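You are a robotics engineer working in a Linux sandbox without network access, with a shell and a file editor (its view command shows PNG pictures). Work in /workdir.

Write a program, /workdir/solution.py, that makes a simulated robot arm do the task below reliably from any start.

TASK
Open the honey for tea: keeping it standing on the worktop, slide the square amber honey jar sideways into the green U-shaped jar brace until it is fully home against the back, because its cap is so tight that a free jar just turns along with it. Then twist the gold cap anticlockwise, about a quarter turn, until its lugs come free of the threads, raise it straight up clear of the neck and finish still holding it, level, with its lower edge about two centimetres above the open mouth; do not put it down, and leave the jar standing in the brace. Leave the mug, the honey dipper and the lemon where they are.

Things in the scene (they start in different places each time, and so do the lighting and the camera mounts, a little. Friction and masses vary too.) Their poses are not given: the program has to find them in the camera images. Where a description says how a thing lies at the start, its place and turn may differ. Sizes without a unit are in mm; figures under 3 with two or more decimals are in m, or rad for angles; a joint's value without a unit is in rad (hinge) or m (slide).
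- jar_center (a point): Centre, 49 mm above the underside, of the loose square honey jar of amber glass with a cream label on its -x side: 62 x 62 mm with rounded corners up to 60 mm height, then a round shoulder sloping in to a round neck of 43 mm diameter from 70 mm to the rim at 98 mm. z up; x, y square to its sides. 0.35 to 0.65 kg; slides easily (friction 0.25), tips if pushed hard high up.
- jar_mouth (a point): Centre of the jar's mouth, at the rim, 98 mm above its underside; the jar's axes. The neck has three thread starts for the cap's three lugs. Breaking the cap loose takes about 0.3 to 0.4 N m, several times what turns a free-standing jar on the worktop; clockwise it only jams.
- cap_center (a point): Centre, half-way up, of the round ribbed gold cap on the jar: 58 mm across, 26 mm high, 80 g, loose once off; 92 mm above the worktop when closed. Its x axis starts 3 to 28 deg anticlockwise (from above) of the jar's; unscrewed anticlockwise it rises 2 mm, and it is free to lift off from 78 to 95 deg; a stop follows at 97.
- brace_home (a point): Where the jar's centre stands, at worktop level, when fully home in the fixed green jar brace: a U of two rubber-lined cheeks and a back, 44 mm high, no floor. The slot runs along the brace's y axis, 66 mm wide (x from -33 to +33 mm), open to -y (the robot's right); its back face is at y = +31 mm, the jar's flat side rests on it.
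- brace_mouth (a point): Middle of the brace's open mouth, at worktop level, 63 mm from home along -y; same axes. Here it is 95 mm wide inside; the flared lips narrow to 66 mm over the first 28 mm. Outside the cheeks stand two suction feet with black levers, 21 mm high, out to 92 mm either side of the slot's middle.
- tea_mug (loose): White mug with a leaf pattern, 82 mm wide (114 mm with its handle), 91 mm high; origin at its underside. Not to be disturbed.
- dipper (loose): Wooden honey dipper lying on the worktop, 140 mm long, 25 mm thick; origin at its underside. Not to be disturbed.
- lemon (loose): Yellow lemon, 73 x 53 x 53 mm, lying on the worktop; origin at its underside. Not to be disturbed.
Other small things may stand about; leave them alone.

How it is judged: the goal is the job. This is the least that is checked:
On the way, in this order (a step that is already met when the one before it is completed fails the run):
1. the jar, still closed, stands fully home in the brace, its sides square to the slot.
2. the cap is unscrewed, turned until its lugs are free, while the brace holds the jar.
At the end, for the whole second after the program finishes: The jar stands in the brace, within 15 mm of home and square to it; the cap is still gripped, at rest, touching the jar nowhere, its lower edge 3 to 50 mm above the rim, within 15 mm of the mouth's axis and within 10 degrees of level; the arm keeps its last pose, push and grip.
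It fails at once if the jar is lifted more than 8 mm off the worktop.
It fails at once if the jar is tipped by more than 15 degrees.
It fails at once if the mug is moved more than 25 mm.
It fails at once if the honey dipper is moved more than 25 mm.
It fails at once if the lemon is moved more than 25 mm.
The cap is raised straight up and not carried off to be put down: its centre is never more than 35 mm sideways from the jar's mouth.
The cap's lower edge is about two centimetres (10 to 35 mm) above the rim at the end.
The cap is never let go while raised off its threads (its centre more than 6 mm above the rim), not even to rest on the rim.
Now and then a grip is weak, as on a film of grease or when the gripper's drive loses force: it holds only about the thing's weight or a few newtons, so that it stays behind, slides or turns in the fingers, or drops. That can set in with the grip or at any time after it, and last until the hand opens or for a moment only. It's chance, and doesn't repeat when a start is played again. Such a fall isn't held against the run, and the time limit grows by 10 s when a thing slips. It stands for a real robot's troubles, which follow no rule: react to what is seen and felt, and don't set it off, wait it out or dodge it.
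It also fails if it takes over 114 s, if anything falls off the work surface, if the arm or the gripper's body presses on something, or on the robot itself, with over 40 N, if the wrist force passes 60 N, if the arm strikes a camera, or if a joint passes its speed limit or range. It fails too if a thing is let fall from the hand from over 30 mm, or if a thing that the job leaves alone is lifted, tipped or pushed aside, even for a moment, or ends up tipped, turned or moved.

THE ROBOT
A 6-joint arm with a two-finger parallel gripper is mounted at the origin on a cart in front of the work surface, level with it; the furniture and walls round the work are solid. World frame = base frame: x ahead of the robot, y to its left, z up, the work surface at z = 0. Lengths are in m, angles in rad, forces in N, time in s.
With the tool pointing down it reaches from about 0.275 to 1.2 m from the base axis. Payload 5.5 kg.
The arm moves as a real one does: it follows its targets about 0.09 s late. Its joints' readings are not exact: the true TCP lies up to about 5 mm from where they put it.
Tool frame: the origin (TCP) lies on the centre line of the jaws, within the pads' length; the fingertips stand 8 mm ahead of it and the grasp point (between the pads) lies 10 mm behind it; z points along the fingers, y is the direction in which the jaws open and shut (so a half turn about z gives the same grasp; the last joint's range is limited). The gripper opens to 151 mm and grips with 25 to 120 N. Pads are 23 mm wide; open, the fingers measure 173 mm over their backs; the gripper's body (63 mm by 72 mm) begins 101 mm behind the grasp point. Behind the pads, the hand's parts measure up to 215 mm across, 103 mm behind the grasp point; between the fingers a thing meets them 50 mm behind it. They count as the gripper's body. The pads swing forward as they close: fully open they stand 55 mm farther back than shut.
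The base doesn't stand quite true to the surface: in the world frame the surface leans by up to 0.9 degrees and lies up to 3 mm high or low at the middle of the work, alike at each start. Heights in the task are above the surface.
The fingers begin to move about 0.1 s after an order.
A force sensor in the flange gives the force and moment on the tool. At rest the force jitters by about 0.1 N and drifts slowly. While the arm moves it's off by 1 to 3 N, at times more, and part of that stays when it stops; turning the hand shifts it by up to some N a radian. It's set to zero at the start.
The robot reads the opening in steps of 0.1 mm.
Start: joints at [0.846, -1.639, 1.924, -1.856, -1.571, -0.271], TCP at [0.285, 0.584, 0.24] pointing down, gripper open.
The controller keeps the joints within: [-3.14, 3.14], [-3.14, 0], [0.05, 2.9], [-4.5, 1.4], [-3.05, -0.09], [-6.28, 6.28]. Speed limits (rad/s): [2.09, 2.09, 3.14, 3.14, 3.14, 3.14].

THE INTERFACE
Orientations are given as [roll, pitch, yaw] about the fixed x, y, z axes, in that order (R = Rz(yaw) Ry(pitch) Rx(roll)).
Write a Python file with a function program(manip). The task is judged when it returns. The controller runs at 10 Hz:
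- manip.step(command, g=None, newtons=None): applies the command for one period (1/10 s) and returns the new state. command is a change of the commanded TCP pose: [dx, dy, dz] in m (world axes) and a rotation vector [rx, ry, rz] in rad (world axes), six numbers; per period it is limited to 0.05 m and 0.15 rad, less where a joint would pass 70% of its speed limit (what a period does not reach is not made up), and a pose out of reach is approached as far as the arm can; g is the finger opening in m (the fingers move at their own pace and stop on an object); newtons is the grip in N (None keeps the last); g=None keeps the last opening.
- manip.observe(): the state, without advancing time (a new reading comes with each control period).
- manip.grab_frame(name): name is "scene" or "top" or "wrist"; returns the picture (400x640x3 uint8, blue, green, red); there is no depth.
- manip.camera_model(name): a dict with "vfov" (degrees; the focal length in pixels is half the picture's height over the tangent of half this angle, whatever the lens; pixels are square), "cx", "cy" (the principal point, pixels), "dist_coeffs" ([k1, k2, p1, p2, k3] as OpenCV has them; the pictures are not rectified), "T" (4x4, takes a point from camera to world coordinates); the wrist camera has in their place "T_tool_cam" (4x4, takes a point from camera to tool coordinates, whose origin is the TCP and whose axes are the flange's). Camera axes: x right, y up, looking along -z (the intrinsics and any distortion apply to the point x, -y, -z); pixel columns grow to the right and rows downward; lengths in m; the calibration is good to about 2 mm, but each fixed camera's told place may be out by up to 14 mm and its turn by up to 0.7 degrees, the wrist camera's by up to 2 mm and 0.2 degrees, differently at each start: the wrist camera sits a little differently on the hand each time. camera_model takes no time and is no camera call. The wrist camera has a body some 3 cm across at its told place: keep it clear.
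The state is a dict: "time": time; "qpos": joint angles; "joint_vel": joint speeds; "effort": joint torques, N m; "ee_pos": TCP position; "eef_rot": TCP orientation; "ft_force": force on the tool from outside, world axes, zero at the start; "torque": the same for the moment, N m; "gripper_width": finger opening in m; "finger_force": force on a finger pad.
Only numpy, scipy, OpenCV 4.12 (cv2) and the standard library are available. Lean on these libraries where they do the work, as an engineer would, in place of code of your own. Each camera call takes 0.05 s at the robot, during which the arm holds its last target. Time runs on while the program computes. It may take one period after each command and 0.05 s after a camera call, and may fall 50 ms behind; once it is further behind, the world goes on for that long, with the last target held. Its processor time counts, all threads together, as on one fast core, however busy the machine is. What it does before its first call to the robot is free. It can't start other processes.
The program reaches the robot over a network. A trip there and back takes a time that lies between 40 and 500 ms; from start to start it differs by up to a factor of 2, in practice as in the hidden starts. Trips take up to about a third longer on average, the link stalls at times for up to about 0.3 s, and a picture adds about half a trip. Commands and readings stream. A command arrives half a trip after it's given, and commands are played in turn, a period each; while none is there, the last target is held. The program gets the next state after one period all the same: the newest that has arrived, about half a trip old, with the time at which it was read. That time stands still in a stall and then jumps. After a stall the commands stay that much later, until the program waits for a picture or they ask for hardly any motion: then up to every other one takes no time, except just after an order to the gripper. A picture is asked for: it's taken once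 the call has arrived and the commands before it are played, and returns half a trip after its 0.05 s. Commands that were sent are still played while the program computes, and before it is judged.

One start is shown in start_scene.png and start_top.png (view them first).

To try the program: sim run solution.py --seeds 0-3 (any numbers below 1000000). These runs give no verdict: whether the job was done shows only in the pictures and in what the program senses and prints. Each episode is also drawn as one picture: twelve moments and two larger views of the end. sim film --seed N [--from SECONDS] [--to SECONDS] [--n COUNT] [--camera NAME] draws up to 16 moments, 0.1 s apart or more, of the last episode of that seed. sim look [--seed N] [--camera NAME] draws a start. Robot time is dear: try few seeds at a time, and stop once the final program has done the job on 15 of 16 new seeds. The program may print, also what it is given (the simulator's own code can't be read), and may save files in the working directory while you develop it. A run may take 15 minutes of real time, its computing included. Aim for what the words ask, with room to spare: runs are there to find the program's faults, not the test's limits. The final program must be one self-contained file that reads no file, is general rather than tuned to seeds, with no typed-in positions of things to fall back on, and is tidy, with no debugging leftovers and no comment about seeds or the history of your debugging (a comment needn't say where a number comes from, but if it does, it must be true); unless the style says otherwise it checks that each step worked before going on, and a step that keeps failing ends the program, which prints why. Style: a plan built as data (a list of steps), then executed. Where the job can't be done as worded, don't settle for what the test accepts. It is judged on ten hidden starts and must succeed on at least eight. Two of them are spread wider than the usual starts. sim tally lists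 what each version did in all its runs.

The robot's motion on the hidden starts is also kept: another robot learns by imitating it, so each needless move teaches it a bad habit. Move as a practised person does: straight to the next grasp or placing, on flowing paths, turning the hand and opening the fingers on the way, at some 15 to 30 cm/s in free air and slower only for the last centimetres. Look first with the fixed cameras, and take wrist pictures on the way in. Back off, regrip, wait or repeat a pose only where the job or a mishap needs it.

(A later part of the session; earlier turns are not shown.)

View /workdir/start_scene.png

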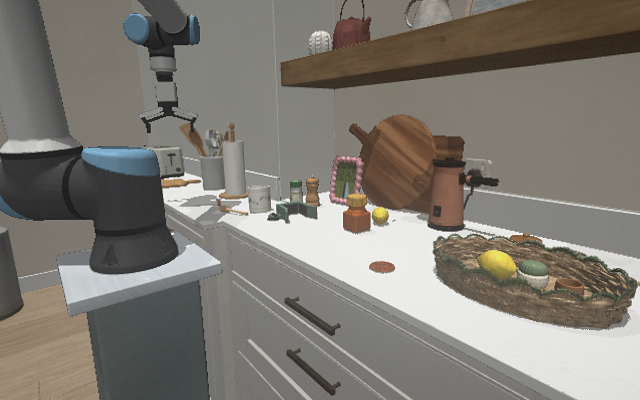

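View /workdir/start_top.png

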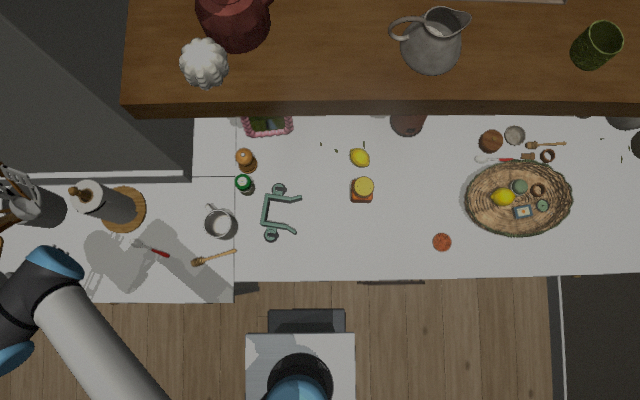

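```bash
cd /workdir; cat > solution.py <<'E'
"""Open the honey jar with one grip on its cap.

The tight cap serves as the jar's handle: the hand slides the jar by it into the brace, twists it
up to the thread's stop, eases back to where the lugs are free, and raises it. PLAN, at the end of
the file, lists the steps and what is done when one of them fails.

Poses are (x, y, z, yaw) in the world, in m and rad; a thing's z is that of the worktop under it.
"""
from collections import namedtuple

import cv2
import numpy as np
from scipy.ndimage import map_coordinates
from scipy.optimize import least_squares
from scipy.spatial.transform import Rotation

cv2.setNumThreads(1)

PERIOD = 0.1
DEG = np.pi / 180

# The things, heights above the worktop.
JAR_BODY_TOP, RIM = 0.060, 0.098
CAP_RADIUS, CAP_BOTTOM, CAP_TOP = 0.029, 0.079, 0.105
THREAD_RISE, THREAD_TURN = 0.002, 75 * DEG
BRACE_TOP = 0.044

# The hand.
OPENING, SQUEEZE, GRIP_FORCE = 0.088, 0.045, 50.0
GRIP_HEIGHT = 0.080         # of the TCP when the pads cover the closed cap
LOOK_HEIGHT = 0.160
SENSOR_LEVER = 0.34         # from the force sensor to the jar
WRIST_HEIGHT = 0.42         # from the TCP to the part of the wrist that is level with the shelf
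WRIST_MAX_X = 0.58          # keeps the wrist clear of the shelf

# The job.
STANDOFF = 0.112            # from home to where the jar is lined up with the slot
PRESS = 2.5                 # N downwards, which keeps the jar on the worktop
CAP_GAP = 0.020
MAX_FAILURES = 3            # of any one step


class StepFailed(Exception):
    """A step's check did not hold; the message says why."""


def require(condition, why):
    if not condition:
        raise StepFailed(why)


# ------------------------------------------------------------------ shapes

def rot2(angle):
    c, s = np.cos(angle), np.sin(angle)
    return np.array([[c, -s], [s, c]])


def wrap(angle, period=2 * np.pi):
    return (angle + period / 2) % period - period / 2


def placed(points, pose):
    """A thing's own points in the world."""
    return np.c_[points[:, :2] @ rot2(pose[3]).T + pose[:2], points[:, 2] + pose[2]]


def box(x0, x1, y0, y1):
    return [(x0, y0), (x1, y0), (x1, y1), (x0, y1)]


def prism(corners, radius, heights, bevels):
    """Points whose hull is a polygon grown by radius, with rounded bottom and top edges."""
    angles = np.linspace(0, 2 * np.pi, 48 if len(corners) == 1 else 16, endpoint=False)
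    ring = np.c_[np.cos(angles), np.sin(angles)]
    layers = []
    for height, bevel, inwards in zip(heights, bevels, (1, -1)):
        for phi in np.array([0, 30, 60, 90]) * DEG:
            xy = (np.array(corners)[:, None] + (radius - bevel * (1 - np.cos(phi))) * ring).reshape(-1, 2)
            layers.append(np.c_[xy, np.full(len(xy), height + inwards * bevel * (1 - np.sin(phi)))])
    return np.vstack(layers)


def wall(corners, radius):
    return prism(corners, radius, (0, BRACE_TOP), (0.003, 0.003))


# Each thing is a list of convex solids.
BODY = [prism(box(-0.0223, 0.0223, -0.0223, 0.0223), 0.0082, (0, JAR_BODY_TOP), (0.008, 0.008))]
CAP = [prism([(0, 0)], CAP_RADIUS, (CAP_BOTTOM, CAP_TOP), (0.002, 0.0055))]
JAR = BODY + CAP
BRACE = ([wall(box(-0.043, 0.043, 0.037, 0.041), 0.004)]
         + [wall(box(side * 0.039, side * 0.043, -0.032, 0.041), 0.004) for side in (-1, 1)]
         + [wall([(side * 0.0425, -0.036), (side * 0.0529, -0.0592)], 0.0048) for side in (-1, 1)])
BRACE_FEET = [wall([(side * 0.050, 0), (side * 0.072, 0)], 0.020) for side in (-1, 1)]


# ------------------------------------------------------------------ seeing

class View:
    """A picture, white-balanced on the worktop, with the camera that took it."""

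    def __init__(self, image, model, to_world):
        self.to_world = to_world
        self.focal = image.shape[0] / 2 / np.tan(model["vfov"] * DEG / 2)
        self.centre = np.array([model["cx"], model["cy"]])
        self.distortion = model["dist_coeffs"]
        colours = image[::6, ::6].reshape(-1, 3).astype(np.float32)
        darkest = colours.min(1)
        white = np.median(colours[darkest >= np.percentile(darkest, 85)], axis=0)
        self.image = cv2.transform(image, np.diag(white.mean() / white))

    def project(self, points):
        local = (points - self.to_world[:3, 3]) @ self.to_world[:3, :3] * [1, -1, -1]
        xy = local[:, :2] / local[:, 2:]
        r2 = np.minimum((xy ** 2).sum(1, keepdims=True), 1.5)
        k1, k2, _, _, k3 = self.distortion
        return xy * (1 + r2 * (k1 + r2 * (k2 + r2 * k3))) * self.focal + self.centre

    def sample(self, pixels):
        """The colours at a grid of pixel positions, black outside the picture."""
        return cv2.remap(self.image, pixels.astype(np.float32), None, cv2.INTER_LINEAR)


def in_range(colours, hue, saturation):
    hsv = cv2.cvtColor(colours, cv2.COLOR_BGR2HSV)
    return cv2.inRange(hsv, (hue[0], saturation[0], 25), (hue[1], saturation[1], 255)).astype(np.float32) / 255


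def warm_tint(colours):
    return colours[..., 2].astype(np.float32) - colours[..., 0]


def green_tint(colours):
    return 2.5 * (colours[..., 1].astype(np.float32) - colours[..., 2])


def gold_tint(colours):
    return cv2.blur(in_range(colours, (17, 36), (70, 255)), (3, 1)) * colours.max(-1)


def outline(view, solids, pose, spacing):
    """A thing's own points that lie on its outline in the view, and the outward normals there."""
    hulls, points, normals = [], [], []
    for solid in solids:
        pixels = view.project(placed(solid, pose)).astype(np.float32)
        order = cv2.convexHull(pixels, returnPoints=False)[:, 0]
        hulls.append(pixels[order])
        loop = np.r_[order, order[0]]
        edges = np.diff(pixels[loop], axis=0)
        lengths = np.linalg.norm(edges, axis=1) + 1e-9
        run = np.r_[0, np.cumsum(lengths)]
        at = np.arange(0, run[-1] - 1e-3, spacing)
        points.append(np.column_stack([np.interp(at, run, axis) for axis in solid[loop].T]))
        tangents = (edges / lengths[:, None])[np.searchsorted(run, at, "right") - 1]
        normals.append(tangents[:, ::-1] * [1, -1])
    points, normals = np.vstack(points), np.vstack(normals)
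    beside = view.project(placed(points, pose)) + normals
    free = [all(cv2.pointPolygonTest(hull, p, False) < 0 for hull in hulls) for p in beside.tolist()]
    return points[free], normals[free]


def find_edges(view, tint, pixels, normals, reach):
    """How far along each normal the tint ends; NaN where it does not, or only at a black finger."""
    offsets = np.arange(-reach - 2, reach + 2.01, 0.5)
    colours = view.sample(pixels[:, None] + offsets[:, None] * normals[:, None])
    strength, light = tint(colours), colours.max(-1)
    purity = strength / (light + 10.0)
    inside, outside = purity[:, :-8], purity[:, 8:]
    ends = (inside > 0.2) & (outside < 0.45 * inside) & (light[:, 8:] > 42)
    drop, offsets = strength[:, 3:-5] - strength[:, 5:-3], offsets[4:-4]
    score = np.where(ends, drop, 0) * (1 - 0.4 * np.abs(offsets) / reach)
    near = np.abs(offsets - offsets[score.argmax(1), None]) <= 1
    weight = np.where(near, np.maximum(drop, 0), 0) + 1e-9
    return np.where(score.max(1) > 5, weight @ offsets / weight.sum(1), np.nan)


def fit(view, solids, tint, guess, doubt, reaches, spacing=3.0):
    """The pose near guess that puts the outline on the tint's edges, and the share of it that lies there."""
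    pose = np.array(guess, float)
    for reach in reaches:
        points, normals = outline(view, solids, pose, spacing)
        pixels = view.project(placed(points, pose))
        offsets = find_edges(view, tint, pixels, normals, reach)
        seen = np.isfinite(offsets)
        if seen.sum() < 12:
            return pose, 0.0
        points, normals = points[seen], normals[seen]
        edges = pixels[seen] + offsets[seen, None] * normals

        def misses(trial):
            across = ((view.project(placed(points, trial)) - edges) * normals).sum(1)
            return np.r_[across, (trial - guess) / doubt]

        result = least_squares(misses, pose, loss="cauchy", f_scale=max(0.5, reach / 4),
                               x_scale=[1e-3, 1e-3, 1e-3, 1e-2], max_nfev=8, ftol=1e-3)
        pose = result.x
    return pose, np.sum(np.abs(result.fun[:-4]) < 1.0) / len(seen)


def fit_jar(view, guess, doubt, reaches, spacing=3.0, good=1.0):
    """Fit the closed jar, starting from other turns as well unless the first fit is good."""
    best = guess, -1.0
    for turn in (0, 30 * DEG, -30 * DEG):
        trial = fit(view, JAR, warm_tint, guess + [0, 0, 0, turn], doubt, reaches, spacing)
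        best = max(best, trial, key=lambda found: found[1])
        if best[1] >= good:
            break
    return best


# The stretch of worktop that is searched, as a grid of square cells.
CELL = 0.003
GRID = np.stack(np.meshgrid(np.arange(0.24, 0.78, CELL), np.arange(-0.62, 0.36, CELL), indexing="ij"), -1)


def grid_pixels(view, height):
    points = np.c_[GRID.reshape(-1, 2), np.full(GRID[..., 0].size, height)]
    return view.project(points).reshape(GRID.shape)


def fill_hull(canvas, pixels, value):
    cv2.fillConvexPoly(canvas, cv2.convexHull(np.round(16 * pixels).astype(np.int32)), value, shift=4)


def disc_mean(mask, outer, inner=-1.0):
    """The mean of the mask over a disc or ring round each cell."""
    span = np.arange(-int(outer / CELL), int(outer / CELL) + 1) * CELL
    radius = np.hypot(span[:, None], span)
    kernel = ((radius <= outer) & (radius > inner)).astype(np.float32)
    return cv2.filter2D(mask, -1, kernel / kernel.sum())


def find_brace(view):
    green = in_range(view.sample(grid_pixels(view, 0.8 * BRACE_TOP)), (45, 98), (20, 140))
    half, matches = 30, []
    for yaw in np.arange(-54, 55, 6) * DEG:
        stencil = np.zeros((2 * half + 1, 2 * half + 1), np.float32)
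        for solid in BRACE:
            fill_hull(stencil, (solid[:, :2] @ rot2(yaw).T / CELL + half)[:, ::-1], 1)
        _, score, _, (col, row) = cv2.minMaxLoc(cv2.matchTemplate(green, stencil, cv2.TM_CCOEFF_NORMED))
        matches.append((score, *GRID[row + half, col + half], 0, yaw))
    score, *guess = max(matches)
    require(score > 0.4, "the brace is not in the top picture")
    return fit(view, BRACE, green_tint, guess, [0.01, 0.01, 1e-4, 0.2], (2, 1.5), 1.0)[0]


def find_jar(view):
    """The jar is a gold disc over amber with bare worktop round it, and has the jar's outline."""
    high, low = (view.sample(grid_pixels(view, height)) for height in (CAP_TOP, JAR_BODY_TOP / 2))
    gold = disc_mean(in_range(high, (17, 34), (70, 240)), CAP_RADIUS)
    amber = disc_mean(in_range(low, (5, 17), (80, 255)), 0.042)
    bare = disc_mean(in_range(low, (0, 180), (0, 60)), 0.065, 0.055)
    likeness = gold * np.minimum(amber / 0.15, 1) * bare
    floor, found = max(0.1, 0.6 * likeness.max()), []
    while likeness.max() > floor and len(found) < 3:
        _, peak, _, (col, row) = cv2.minMaxLoc(likeness)
        pose, share = fit_jar(view, np.r_[GRID[row, col], 0, 0], [0.01, 0.01, 1e-4, 1], (3, 2, 1.5), 1.0)
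        found.append((peak * share ** 2, pose))
        cv2.circle(likeness, (col, row), 18, 0, -1)
    score, pose = max(found, key=lambda candidate: candidate[0], default=(0, None))
    require(score > 0.1, "the jar is not in the top picture")
    return pose


def free_room(view, jar, brace):
    """For each cell, the distance to the brace or to anything coloured other than the jar."""
    without_jar = np.ones(view.image.shape[:2], np.uint8)
    for solid in JAR:
        fill_hull(without_jar, view.project(placed(solid, jar)), 0)
    coloured = in_range(view.image, (0, 180), (75, 255)) * cv2.erode(without_jar, np.ones((5, 5)))
    taken = cv2.remap(coloured, grid_pixels(view, 0.015).astype(np.float32), None, cv2.INTER_LINEAR) > 0.5
    taken = cv2.morphologyEx(taken.astype(np.uint8), cv2.MORPH_OPEN, np.ones((3, 3)))
    for solid in BRACE + BRACE_FEET:
        fill_hull(taken, ((placed(solid, brace)[:, :2] - GRID[0, 0]) / CELL)[:, ::-1], 1)
    return cv2.distanceTransform(1 - taken, cv2.DIST_L2, 5) * CELL


# ------------------------------------------------------------------ paths

def smooth(t):
    t = np.clip(t, 0, 1)
    return t * t * (3 - 2 * t)


def pace(length, speed, ramp=0.5, end_speed=0.0):
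    """The share of a move done after each period: speed up, cruise, slow to end_speed."""
    ramp = min(ramp, max(0.2, np.sqrt(ramp * length / speed)))
    count = int(np.ceil((max(length / speed, ramp) + ramp) / PERIOD))
    t = (np.arange(count) + 0.5) * PERIOD
    rest = end_speed / speed
    speeds = smooth(t / ramp) * (rest + (1 - rest) * smooth(t[::-1] / ramp))
    return np.cumsum(speeds) / speeds.sum()


def bow(start, via, end, t):
    """Points on the quadratic Bezier curve."""
    t = np.asarray(t)[:, None]
    return (1 - t) ** 2 * start + 2 * t * (1 - t) * via + t ** 2 * end


def timed(poses, speed, turn_speed, ramp=0.5):
    """A dense list of poses resampled to one per period."""
    changes = np.diff(poses, axis=0)
    seconds = np.maximum(np.linalg.norm(changes[:, :3], axis=1) / speed, np.abs(changes[:, 3]) / turn_speed)
    run = np.r_[0, np.cumsum(seconds + 1e-9)]
    at = pace(run[-1], 1.0, ramp) * run[-1]
    return np.column_stack([np.interp(at, run, axis) for axis in poses.T])


def route_to_mouth(jar, brace, room, room_shift):
    """The jar's poses along the shortest smooth way to the mouth that leaves room beside it."""
    t = np.linspace(0, 1, 30)
    angles = np.linspace(0, 2 * np.pi, 24, endpoint=False)
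    around = np.c_[np.cos(angles), np.sin(angles)]
    corners = BODY[0][np.argmax(BODY[0][:, :2] @ around.T, axis=0), :2]
    rim = np.vstack([corners, (corners + np.roll(corners, 1, axis=0)) / 2])
    yaws = jar[3] + wrap(brace[3] - jar[3], np.pi / 2) * t
    footprints = np.array([rim @ rot2(yaw).T for yaw in yaws])
    end = brace[:2] - STANDOFF * rot2(brace[3])[:, 1]
    middle = (jar[:2] + end) / 2
    best = np.inf, None, None
    for via in [middle] + [middle + size * way for size in (0.025, 0.05, 0.08, 0.13, 0.2) for way in around[::2]]:
        path = bow(jar[:2], via, end, t)
        cells = (path[:, None] + footprints - room_shift - GRID[0, 0]) / CELL
        gaps = map_coordinates(room, cells.T, order=1).min(0)
        wanted = np.minimum(0.022, np.minimum(gaps[0] + 0.05 * t, gaps[-1] + 0.05 * t[::-1]))
        length = np.linalg.norm(np.diff(path, axis=0), axis=1).sum()
        cost = length + 0.02 * np.linalg.norm(via - middle) + 12 * np.maximum(wanted - gaps, 0).max()
        if cost < best[0]:
            best = cost, path, gaps
    _, path, gaps = best
    require(gaps.min() >= min(0.003, gaps[0]), "there is no free way from the jar to the brace")
    return np.c_[path, np.full(len(t), jar[2]), yaws]


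# ------------------------------------------------------------------ the arm

class Arm:
    """The hand, pointing down but for a small lean about its jaw axis, and what it feels."""

    def __init__(self, manip):
        self.manip = manip
        self.state = manip.observe()
        self.target, self.lean = self.pose, 0.0
        self.tare()

    @property
    def pose(self):
        """Where the latest reading puts the hand; the yaw stays within -90 to 270 degrees."""
        return np.r_[self.state["ee_pos"], wrap(self.state["eef_rot"][2] - np.pi / 2) + np.pi / 2]

    def tare(self):
        self.zero = np.array(self.state["ft_force"]), np.array(self.state["torque"])

    @property
    def force(self):
        """The force on the hand; its level part comes from the moment, which drifts far less."""
        moment = self.state["torque"] - self.zero[1]
        return np.r_[-moment[1] / SENSOR_LEVER, moment[0] / SENSOR_LEVER,
                     self.state["ft_force"][2] - self.zero[0][2]]

    @property
    def resistance(self):
        """The torque against turning anticlockwise."""
        return self.zero[1][2] - self.state["torque"][2]

    @property
    def holds_cap(self):
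        return (abs(self.state["gripper_width"] - 2 * CAP_RADIUS) < 0.004
                and self.state["finger_force"] > 0.4 * GRIP_FORCE)

    def step(self, target=None, opening=None, lean=None):
        """Command a pose for one period."""
        target = self.target if target is None else np.array(target, float)
        lean = self.lean if lean is None else lean
        turn = (Rotation.from_euler("yz", [lean, target[3]])
                * Rotation.from_euler("yz", [self.lean, self.target[3]]).inv())
        command = np.r_[target[:3] - self.target[:3], turn.as_rotvec()]
        self.state = self.manip.step(command, opening, None if opening is None else GRIP_FORCE)
        self.target, self.lean = target, lean

    def move(self, goal, speed, via=None, opening=None, lean=None, ramp=0.5):
        """Move through free air, bowing towards via if there is one."""
        via = (self.target + goal) / 2 if via is None else via
        poses = timed(bow(self.target, via, goal, np.linspace(0, 1, 30)), speed, 1.0, ramp)
        leans = np.linspace(self.lean, self.lean if lean is None else lean, len(poses) + 1)[1:]
        for i, (pose, tilt) in enumerate(zip(poses, leans)):
            self.step(pose, opening if i == 0 else None, tilt)

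    def step_in_contact(self, change, give=np.zeros((2, 2))):
        """Command a change of pose while pressing lightly down; give projects on the ways to yield in."""
        require(self.holds_cap, "the grip on the cap has failed")
        force = self.force
        require(np.linalg.norm(force) < 32, "the hand is meeting too much force")
        sideways = np.clip(2.2e-5 * give @ force[:2], -3e-4, 3e-4)
        upwards = np.clip(1.3e-5 * (force[2] - PRESS), -1.5e-4, 3e-4)
        self.step(self.target + change + np.r_[sideways, upwards, 0])

    def wait_for(self, condition, seconds):
        for _ in range(round(seconds / PERIOD)):
            if condition():
                break
            self.step()
        return condition()

    def look(self, camera):
        image, model = self.manip.grab_frame(camera), self.manip.camera_model(camera)
        self.state = self.manip.observe()
        if "T" in model:
            return View(image, model, np.array(model["T"]))
        tool = np.eye(4)
        tool[:3, :3] = Rotation.from_euler("xyz", self.state["eef_rot"]).as_matrix()
        tool[:3, 3] = self.state["ee_pos"]
        return View(image, model, tool @ model["T_tool_cam"])


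# ------------------------------------------------------------------ the steps

class Job:
    """What is known so far, and the steps that use and add to it."""

    def __init__(self, manip):
        self.arm = Arm(manip)
        self.jar = self.brace = self.room = None
        self.room_shift = np.zeros(2)   # from the top camera's idea of a place to the hand's
        self.jar_in_hand = None         # the jar's pose less the hand's
        self.cap_height = None          # the cap's z less the hand's, as the wrist camera sees it
        self.rim = self.seat = None     # the hand's z with the cap's edge at the rim, and with the cap seated
        self.loosened = False

    def survey(self):
        view = self.arm.look("top")
        self.brace, self.jar = find_brace(view), find_jar(view)
        self.room = free_room(view, self.jar, self.brace)

    def hand_yaw(self):
        """The turn that leaves the jaws along the slot once the jar is square to it."""
        return np.clip(self.brace[3] - wrap(self.brace[3] - self.jar[3], np.pi / 2), -40 * DEG, 40 * DEG)

    def reach_over_jar(self):
        arm, yaw = self.arm, self.hand_yaw()
        goal = np.r_[self.jar[:2], LOOK_HEIGHT, yaw]
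        lean = -max(0.0, self.jar[0] + 0.01 - WRIST_MAX_X) / (WRIST_HEIGHT * np.cos(yaw))
        via = np.r_[0.3 * arm.target[:2] + 0.7 * goal[:2], max(arm.target[2], LOOK_HEIGHT), yaw]
        arm.move(goal, 0.30, via, OPENING, lean, ramp=0.7)

    def sight_jar(self):
        view = self.arm.look("wrist")
        jar, share = fit_jar(view, self.jar, [0.03, 0.03, 0.005, 0.3], (40, 20, 8, 3, 2), good=0.65)
        require(share > 0.45 and abs(jar[2]) < 0.015, "the wrist camera does not find the jar")
        shift = jar[:2] - self.jar[:2]
        self.jar, self.room_shift = jar, self.room_shift + shift
        self.brace = self.brace + np.r_[shift, jar[2] - self.brace[2], 0]

    def close_on_cap(self, cap):
        """Come down round the cap, lined up well before the fingers pass it, and grip it."""
        arm = self.arm
        goal = np.r_[cap[:2], cap[2] + GRIP_HEIGHT, arm.target[3]]
        arm.move(goal, 0.15, via=np.r_[goal[:2], arm.target[2] - 0.2 * (arm.target[2] - goal[2]), goal[3]])
        arm.step(opening=SQUEEZE)
        for _ in range(25):
            if arm.state["gripper_width"] > 2 * CAP_RADIUS + 0.005:
                arm.tare()
            elif arm.holds_cap:
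                return
            arm.step()
        raise StepFailed("the fingers did not close firmly on the cap")

    def grip_jar(self):
        self.close_on_cap(self.jar)
        self.jar_in_hand = self.jar - self.arm.target

    def slide_to_mouth(self):
        arm = self.arm
        route = route_to_mouth(self.jar, self.brace, self.room, self.room_shift)
        for change in np.diff(np.vstack([route[0], timed(route, 0.16, 0.8, 0.6)]), axis=0):
            arm.step_in_contact(change)
            self.jar = arm.target + self.jar_in_hand

    def sight_slot(self):
        """See jar and brace in one picture, so that the camera's errors cancel."""
        arm = self.arm
        view = arm.look("wrist")
        expected = arm.pose + self.jar_in_hand
        jar, share = fit_jar(view, expected, [0.003, 0.003, 0.001, 0.1], (6, 3, 2), good=0.45)
        require(share > 0.35 and np.linalg.norm(jar[:2] - expected[:2]) < 0.004,
                "the jar has slid in the fingers")
        turned = wrap(jar[3] - expected[3], np.pi / 2)
        require(abs(turned) < 3 * DEG, "the jar has turned in the fingers")
        self.jar_in_hand[:2] += jar[:2] - expected[:2]
        brace, share = fit(view, BRACE, green_tint, np.r_[self.brace[:2], expected[2], self.brace[3]],
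                           [0.02, 0.02, 1e-4, 0.05], (20, 10, 4, 2))
        require(share > 0.25, "the wrist camera does not find the brace")
        self.brace = brace
        self.cap_height = self.see_cap(view)[0][2] - arm.pose[2]

    def see_cap(self, view, guess=None, reaches=(12, 5, 2)):
        guess = self.arm.pose - [0, 0, GRIP_HEIGHT, 0] if guess is None else guess
        return fit(view, CAP, gold_tint, guess, [0.01, 0.01, 0.01, 0.01], reaches)

    def push_home(self):
        """Line up on the way in, then creep the last millimetres until the back is felt."""
        arm, creep = self.arm, 0.005
        across, along = rot2(self.brace[3]).T
        give = np.outer(across, across)
        jar = arm.target + self.jar_in_hand
        side, depth = (jar[:2] - self.brace[:2]) @ across, (self.brace[:2] - jar[:2]) @ along
        turn = wrap(self.brace[3] - jar[3], np.pi / 2)
        travel = np.r_[0, pace(depth - 0.002, 0.07, 0.7, creep)] * (depth - 0.002)
        lined_up = smooth(travel / 0.025)
        poses = np.c_[np.outer(travel, along) - np.outer(lined_up * side, across), 0 * travel, lined_up * turn]
        changes = list(np.diff(poses, axis=0)) + [np.r_[along * creep * PERIOD, 0, 0]] * 26
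        drags = []
        for change in changes:
            arm.step_in_contact(change, give)
            past_home = ((arm.pose + self.jar_in_hand)[:2] - self.brace[:2]) @ along
            push = -arm.force[:2] @ along
            if past_home < -0.005:
                require(push < 14, "the jar has jammed short of home")
                drags.append(push)
            elif push > np.median(drags[-5:]) + 3:
                break
        else:
            raise StepFailed("the back of the brace was not felt")
        require(past_home < 0.007, "the hand went on past home without the jar")
        excess = (arm.target[:2] - arm.pose[:2]) @ along - 0.0006
        for _ in range(2):
            arm.step_in_contact(np.r_[-along * excess / 2, 0, 0], give)
        self.rim = arm.target[2] + RIM - CAP_BOTTOM

    def unscrew(self):
        """Twist briskly while the stop cannot be near, then gently until it is felt, and ease back."""
        arm, gentle = self.arm, 20 * DEG
        start = arm.target[3]
        brisk = 0 if self.loosened else 58 * DEG
        turns = list(np.diff(np.r_[0, pace(brisk, 55 * DEG, 0.5, gentle)]) * brisk) if brisk else []
        turns += [gentle * PERIOD] * round((118 * DEG - brisk) / (gentle * PERIOD))
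        self.loosened = True
        for turn in turns:
            rising = arm.target[3] - start < THREAD_TURN
            arm.step_in_contact([0, 0, rising * turn * THREAD_RISE / THREAD_TURN, turn], np.eye(2))
            # Early on, only a torque beyond that of breaking loose can be the stop.
            if arm.resistance > (0.2 if arm.pose[3] - start > 20 * DEG else 0.6):
                break
        else:
            raise StepFailed("the thread's stop was not felt: the fingers slip round the cap")
        back = np.clip(arm.target[3] - arm.pose[3] + 6 * DEG, 11 * DEG, 17 * DEG)
        for share in np.diff(np.r_[0, pace(back, 40 * DEG, 0.3)]):
            arm.step_in_contact([0, 0, 0, -share * back], np.eye(2))

    def raise_cap(self):
        """Start slowly, and go on only once the hand is known not to be carrying the jar as well."""
        arm = self.arm
        self.seat = arm.target[2]
        pulls = []
        for _ in range(20):
            arm.step(np.r_[arm.target[:2], min(arm.target[2] + 0.0008, self.seat + 0.0056), arm.target[3]])
            if arm.pose[2] > self.seat + 0.0018:
                pulls.append(-arm.force[2])
            if len(pulls) >= 2 and max(pulls[-2:]) < 3.0:
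                break
            require(len(pulls) < 8, "the lugs are still under the threads")
        else:
            raise StepFailed("the hand does not rise")
        arm.move(np.r_[arm.target[:2], self.rim + CAP_GAP, arm.target[3]], 0.07, ramp=0.3)

    def check_cap(self):
        arm = self.arm
        view = arm.look("wrist")
        require(arm.holds_cap, "the grip on the cap has failed")
        cap, share = self.see_cap(view)
        require(share > 0.35 and abs(cap[2] - arm.pose[2] - self.cap_height) < 0.004,
                "the cap has slid in the fingers")
        print(f"The cap is held about {1000 * (arm.pose[2] - self.rim):.0f} mm above the rim.")


Step = namedtuple("Step", "name action")
PLAN = [Step(f.__name__, f) for f in (Job.survey, Job.reach_over_jar, Job.sight_jar, Job.grip_jar, Job.slide_to_mouth,
        Job.sight_slot, Job.push_home, Job.unscrew, Job.raise_cap, Job.check_cap)]


def program(manip):
    job = Job(manip)
    for step in PLAN:
        try:
            step.action(job)
        except StepFailed as why:
            print(step.name, why)
            return
E
cat > harness.py <<'E'

# ---- development harness
import pickle as _pk, os as _os, sys as _sys
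_program=program
_fit=fit
class _M:
    def __init__(s,m): s.m=m;s.log=[];s.pics=[];s.tag='';s.job=None;s.fits=[]
    def observe(s): return s.m.observe()
    def camera_model(s,n): return s.m.camera_model(n)
    def grab_frame(s,n):
        im=s.m.grab_frame(n);s.pics.append(dict(im=im,n=n,m=s.m.camera_model(n),s=s.m.observe(),tag=s.tag));return im
    def step(s,c,g=None,n=None):
        c,g,n=FAULT(s,c,g,n)
        st=s.m.step(c,g,n);s.log.append((s.tag,s.job.arm.target+np.r_[c[:3],c[5]],st,s.job.arm.force));return st
def FAULT(s,c,g,n): return c,g,n
def program(manip):
    global fit
    np.set_printoptions(precision=4,suppress=True,linewidth=200)
    M=_M(manip)
    def fit(view,solids,tint,*a,**k):
        r=_fit(view,solids,tint,*a,**k);M.fits.append((len(M.pics)-1,tint.__name__,r))
        if len(M.pics)>1: print('  fit',M.tag,tint.__name__,r[0],'%.2f'%r[1],M.job.arm.pose)
        return r
    def wrapf(f):
        def g(job):
            M.tag=f.__name__;M.job=job;return f(job)
        return g
    for i,s in enumerate(PLAN):
        s=s._replace(action=wrapf(s.action))
        if hasattr(s,'remedy'): s=s._replace(remedy=[wrapf(f) for f in s.remedy])
        PLAN[i]=s
    try: _program(M)
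    finally:
        k='%d'%int(M.pics[0]['m']['T'][0,3]*1e6);print('id',k)
        _pk.dump((M.pics,M.log,M.fits),open('data/r%s.pkl'%k,'wb'))
E
cat > t5.py <<'E'
from solution import *
import solution,pickle,time,glob
np.set_printoptions(precision=3,suppress=True)
d=pickle.load(open('data/p1.pkl','rb'));I=[];T=[]
for s in range(100,180):
    im=cv2.imread('looks/%d.png'%s);t=time.process_time()
    v=View(im,d['top_m'],d['top_m']['T']);b=find_brace(v);j=find_jar(v);room=free_room(v,j,b);t1=time.process_time();r=route_to_mouth(j,b,room,np.zeros(2));T.append((t1-t,time.process_time()-t1))
    k=2;o=cv2.resize(im,None,fx=k,fy=k)
    for S,p in ((BRACE,b),(JAR,j)):
        for u in v.project(placed(outline(v,S,p,1.5)[0],p)): cv2.circle(o,tuple(int(round(a)) for a in (u+.5)*k-.5),1,(255,0,255),-1)
    for p in r[::4].tolist()+[r[-1]]: cv2.polylines(o,[cv2.convexHull((v.project(placed(BODY[0]*[1,1,0],np.array(p)))*k).astype(np.int32))],True,(255,0,0))
    bend=np.linalg.norm(r[15,:2]-(r[0,:2]*14+r[-1,:2]*15)/29)
    I.append((bend,cv2.resize(o[260:580,460:940],None,fx=.8,fy=.8,interpolation=cv2.INTER_AREA)))
print(np.max(T,0),np.round(sorted(a for a,_ in I),3))
I=[b for a,b in sorted(I,key=lambda a:-a[0])]
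for n in (0,1): cv2.imwrite('pics/o%d.png'%n,np.vstack([np.hstack(I[n*40+i*5:n*40+i*5+5]) for i in range(8)]))
E
OMP_NUM_THREADS=1 python3 t5.py
```

View /workdir/pics/o0.png

View /workdir/pics/o1.png

```text
[0.242 0.015] [0.    0.    0.    0.    0.    0.    0.    0.    0.    0.    0.    0.
 0.    0.    0.    0.    0.    0.    0.    0.    0.    0.    0.    0.
 0.    0.    0.    0.    0.    0.    0.    0.    0.    0.    0.    0.
 0.    0.    0.    0.    0.    0.    0.    0.    0.    0.    0.    0.
 0.    0.    0.    0.    0.    0.    0.    0.    0.    0.    0.    0.
 0.    0.    0.    0.    0.    0.    0.    0.    0.    0.    0.    0.
 0.    0.    0.    0.    0.012 0.012 0.012 0.04 ]
```

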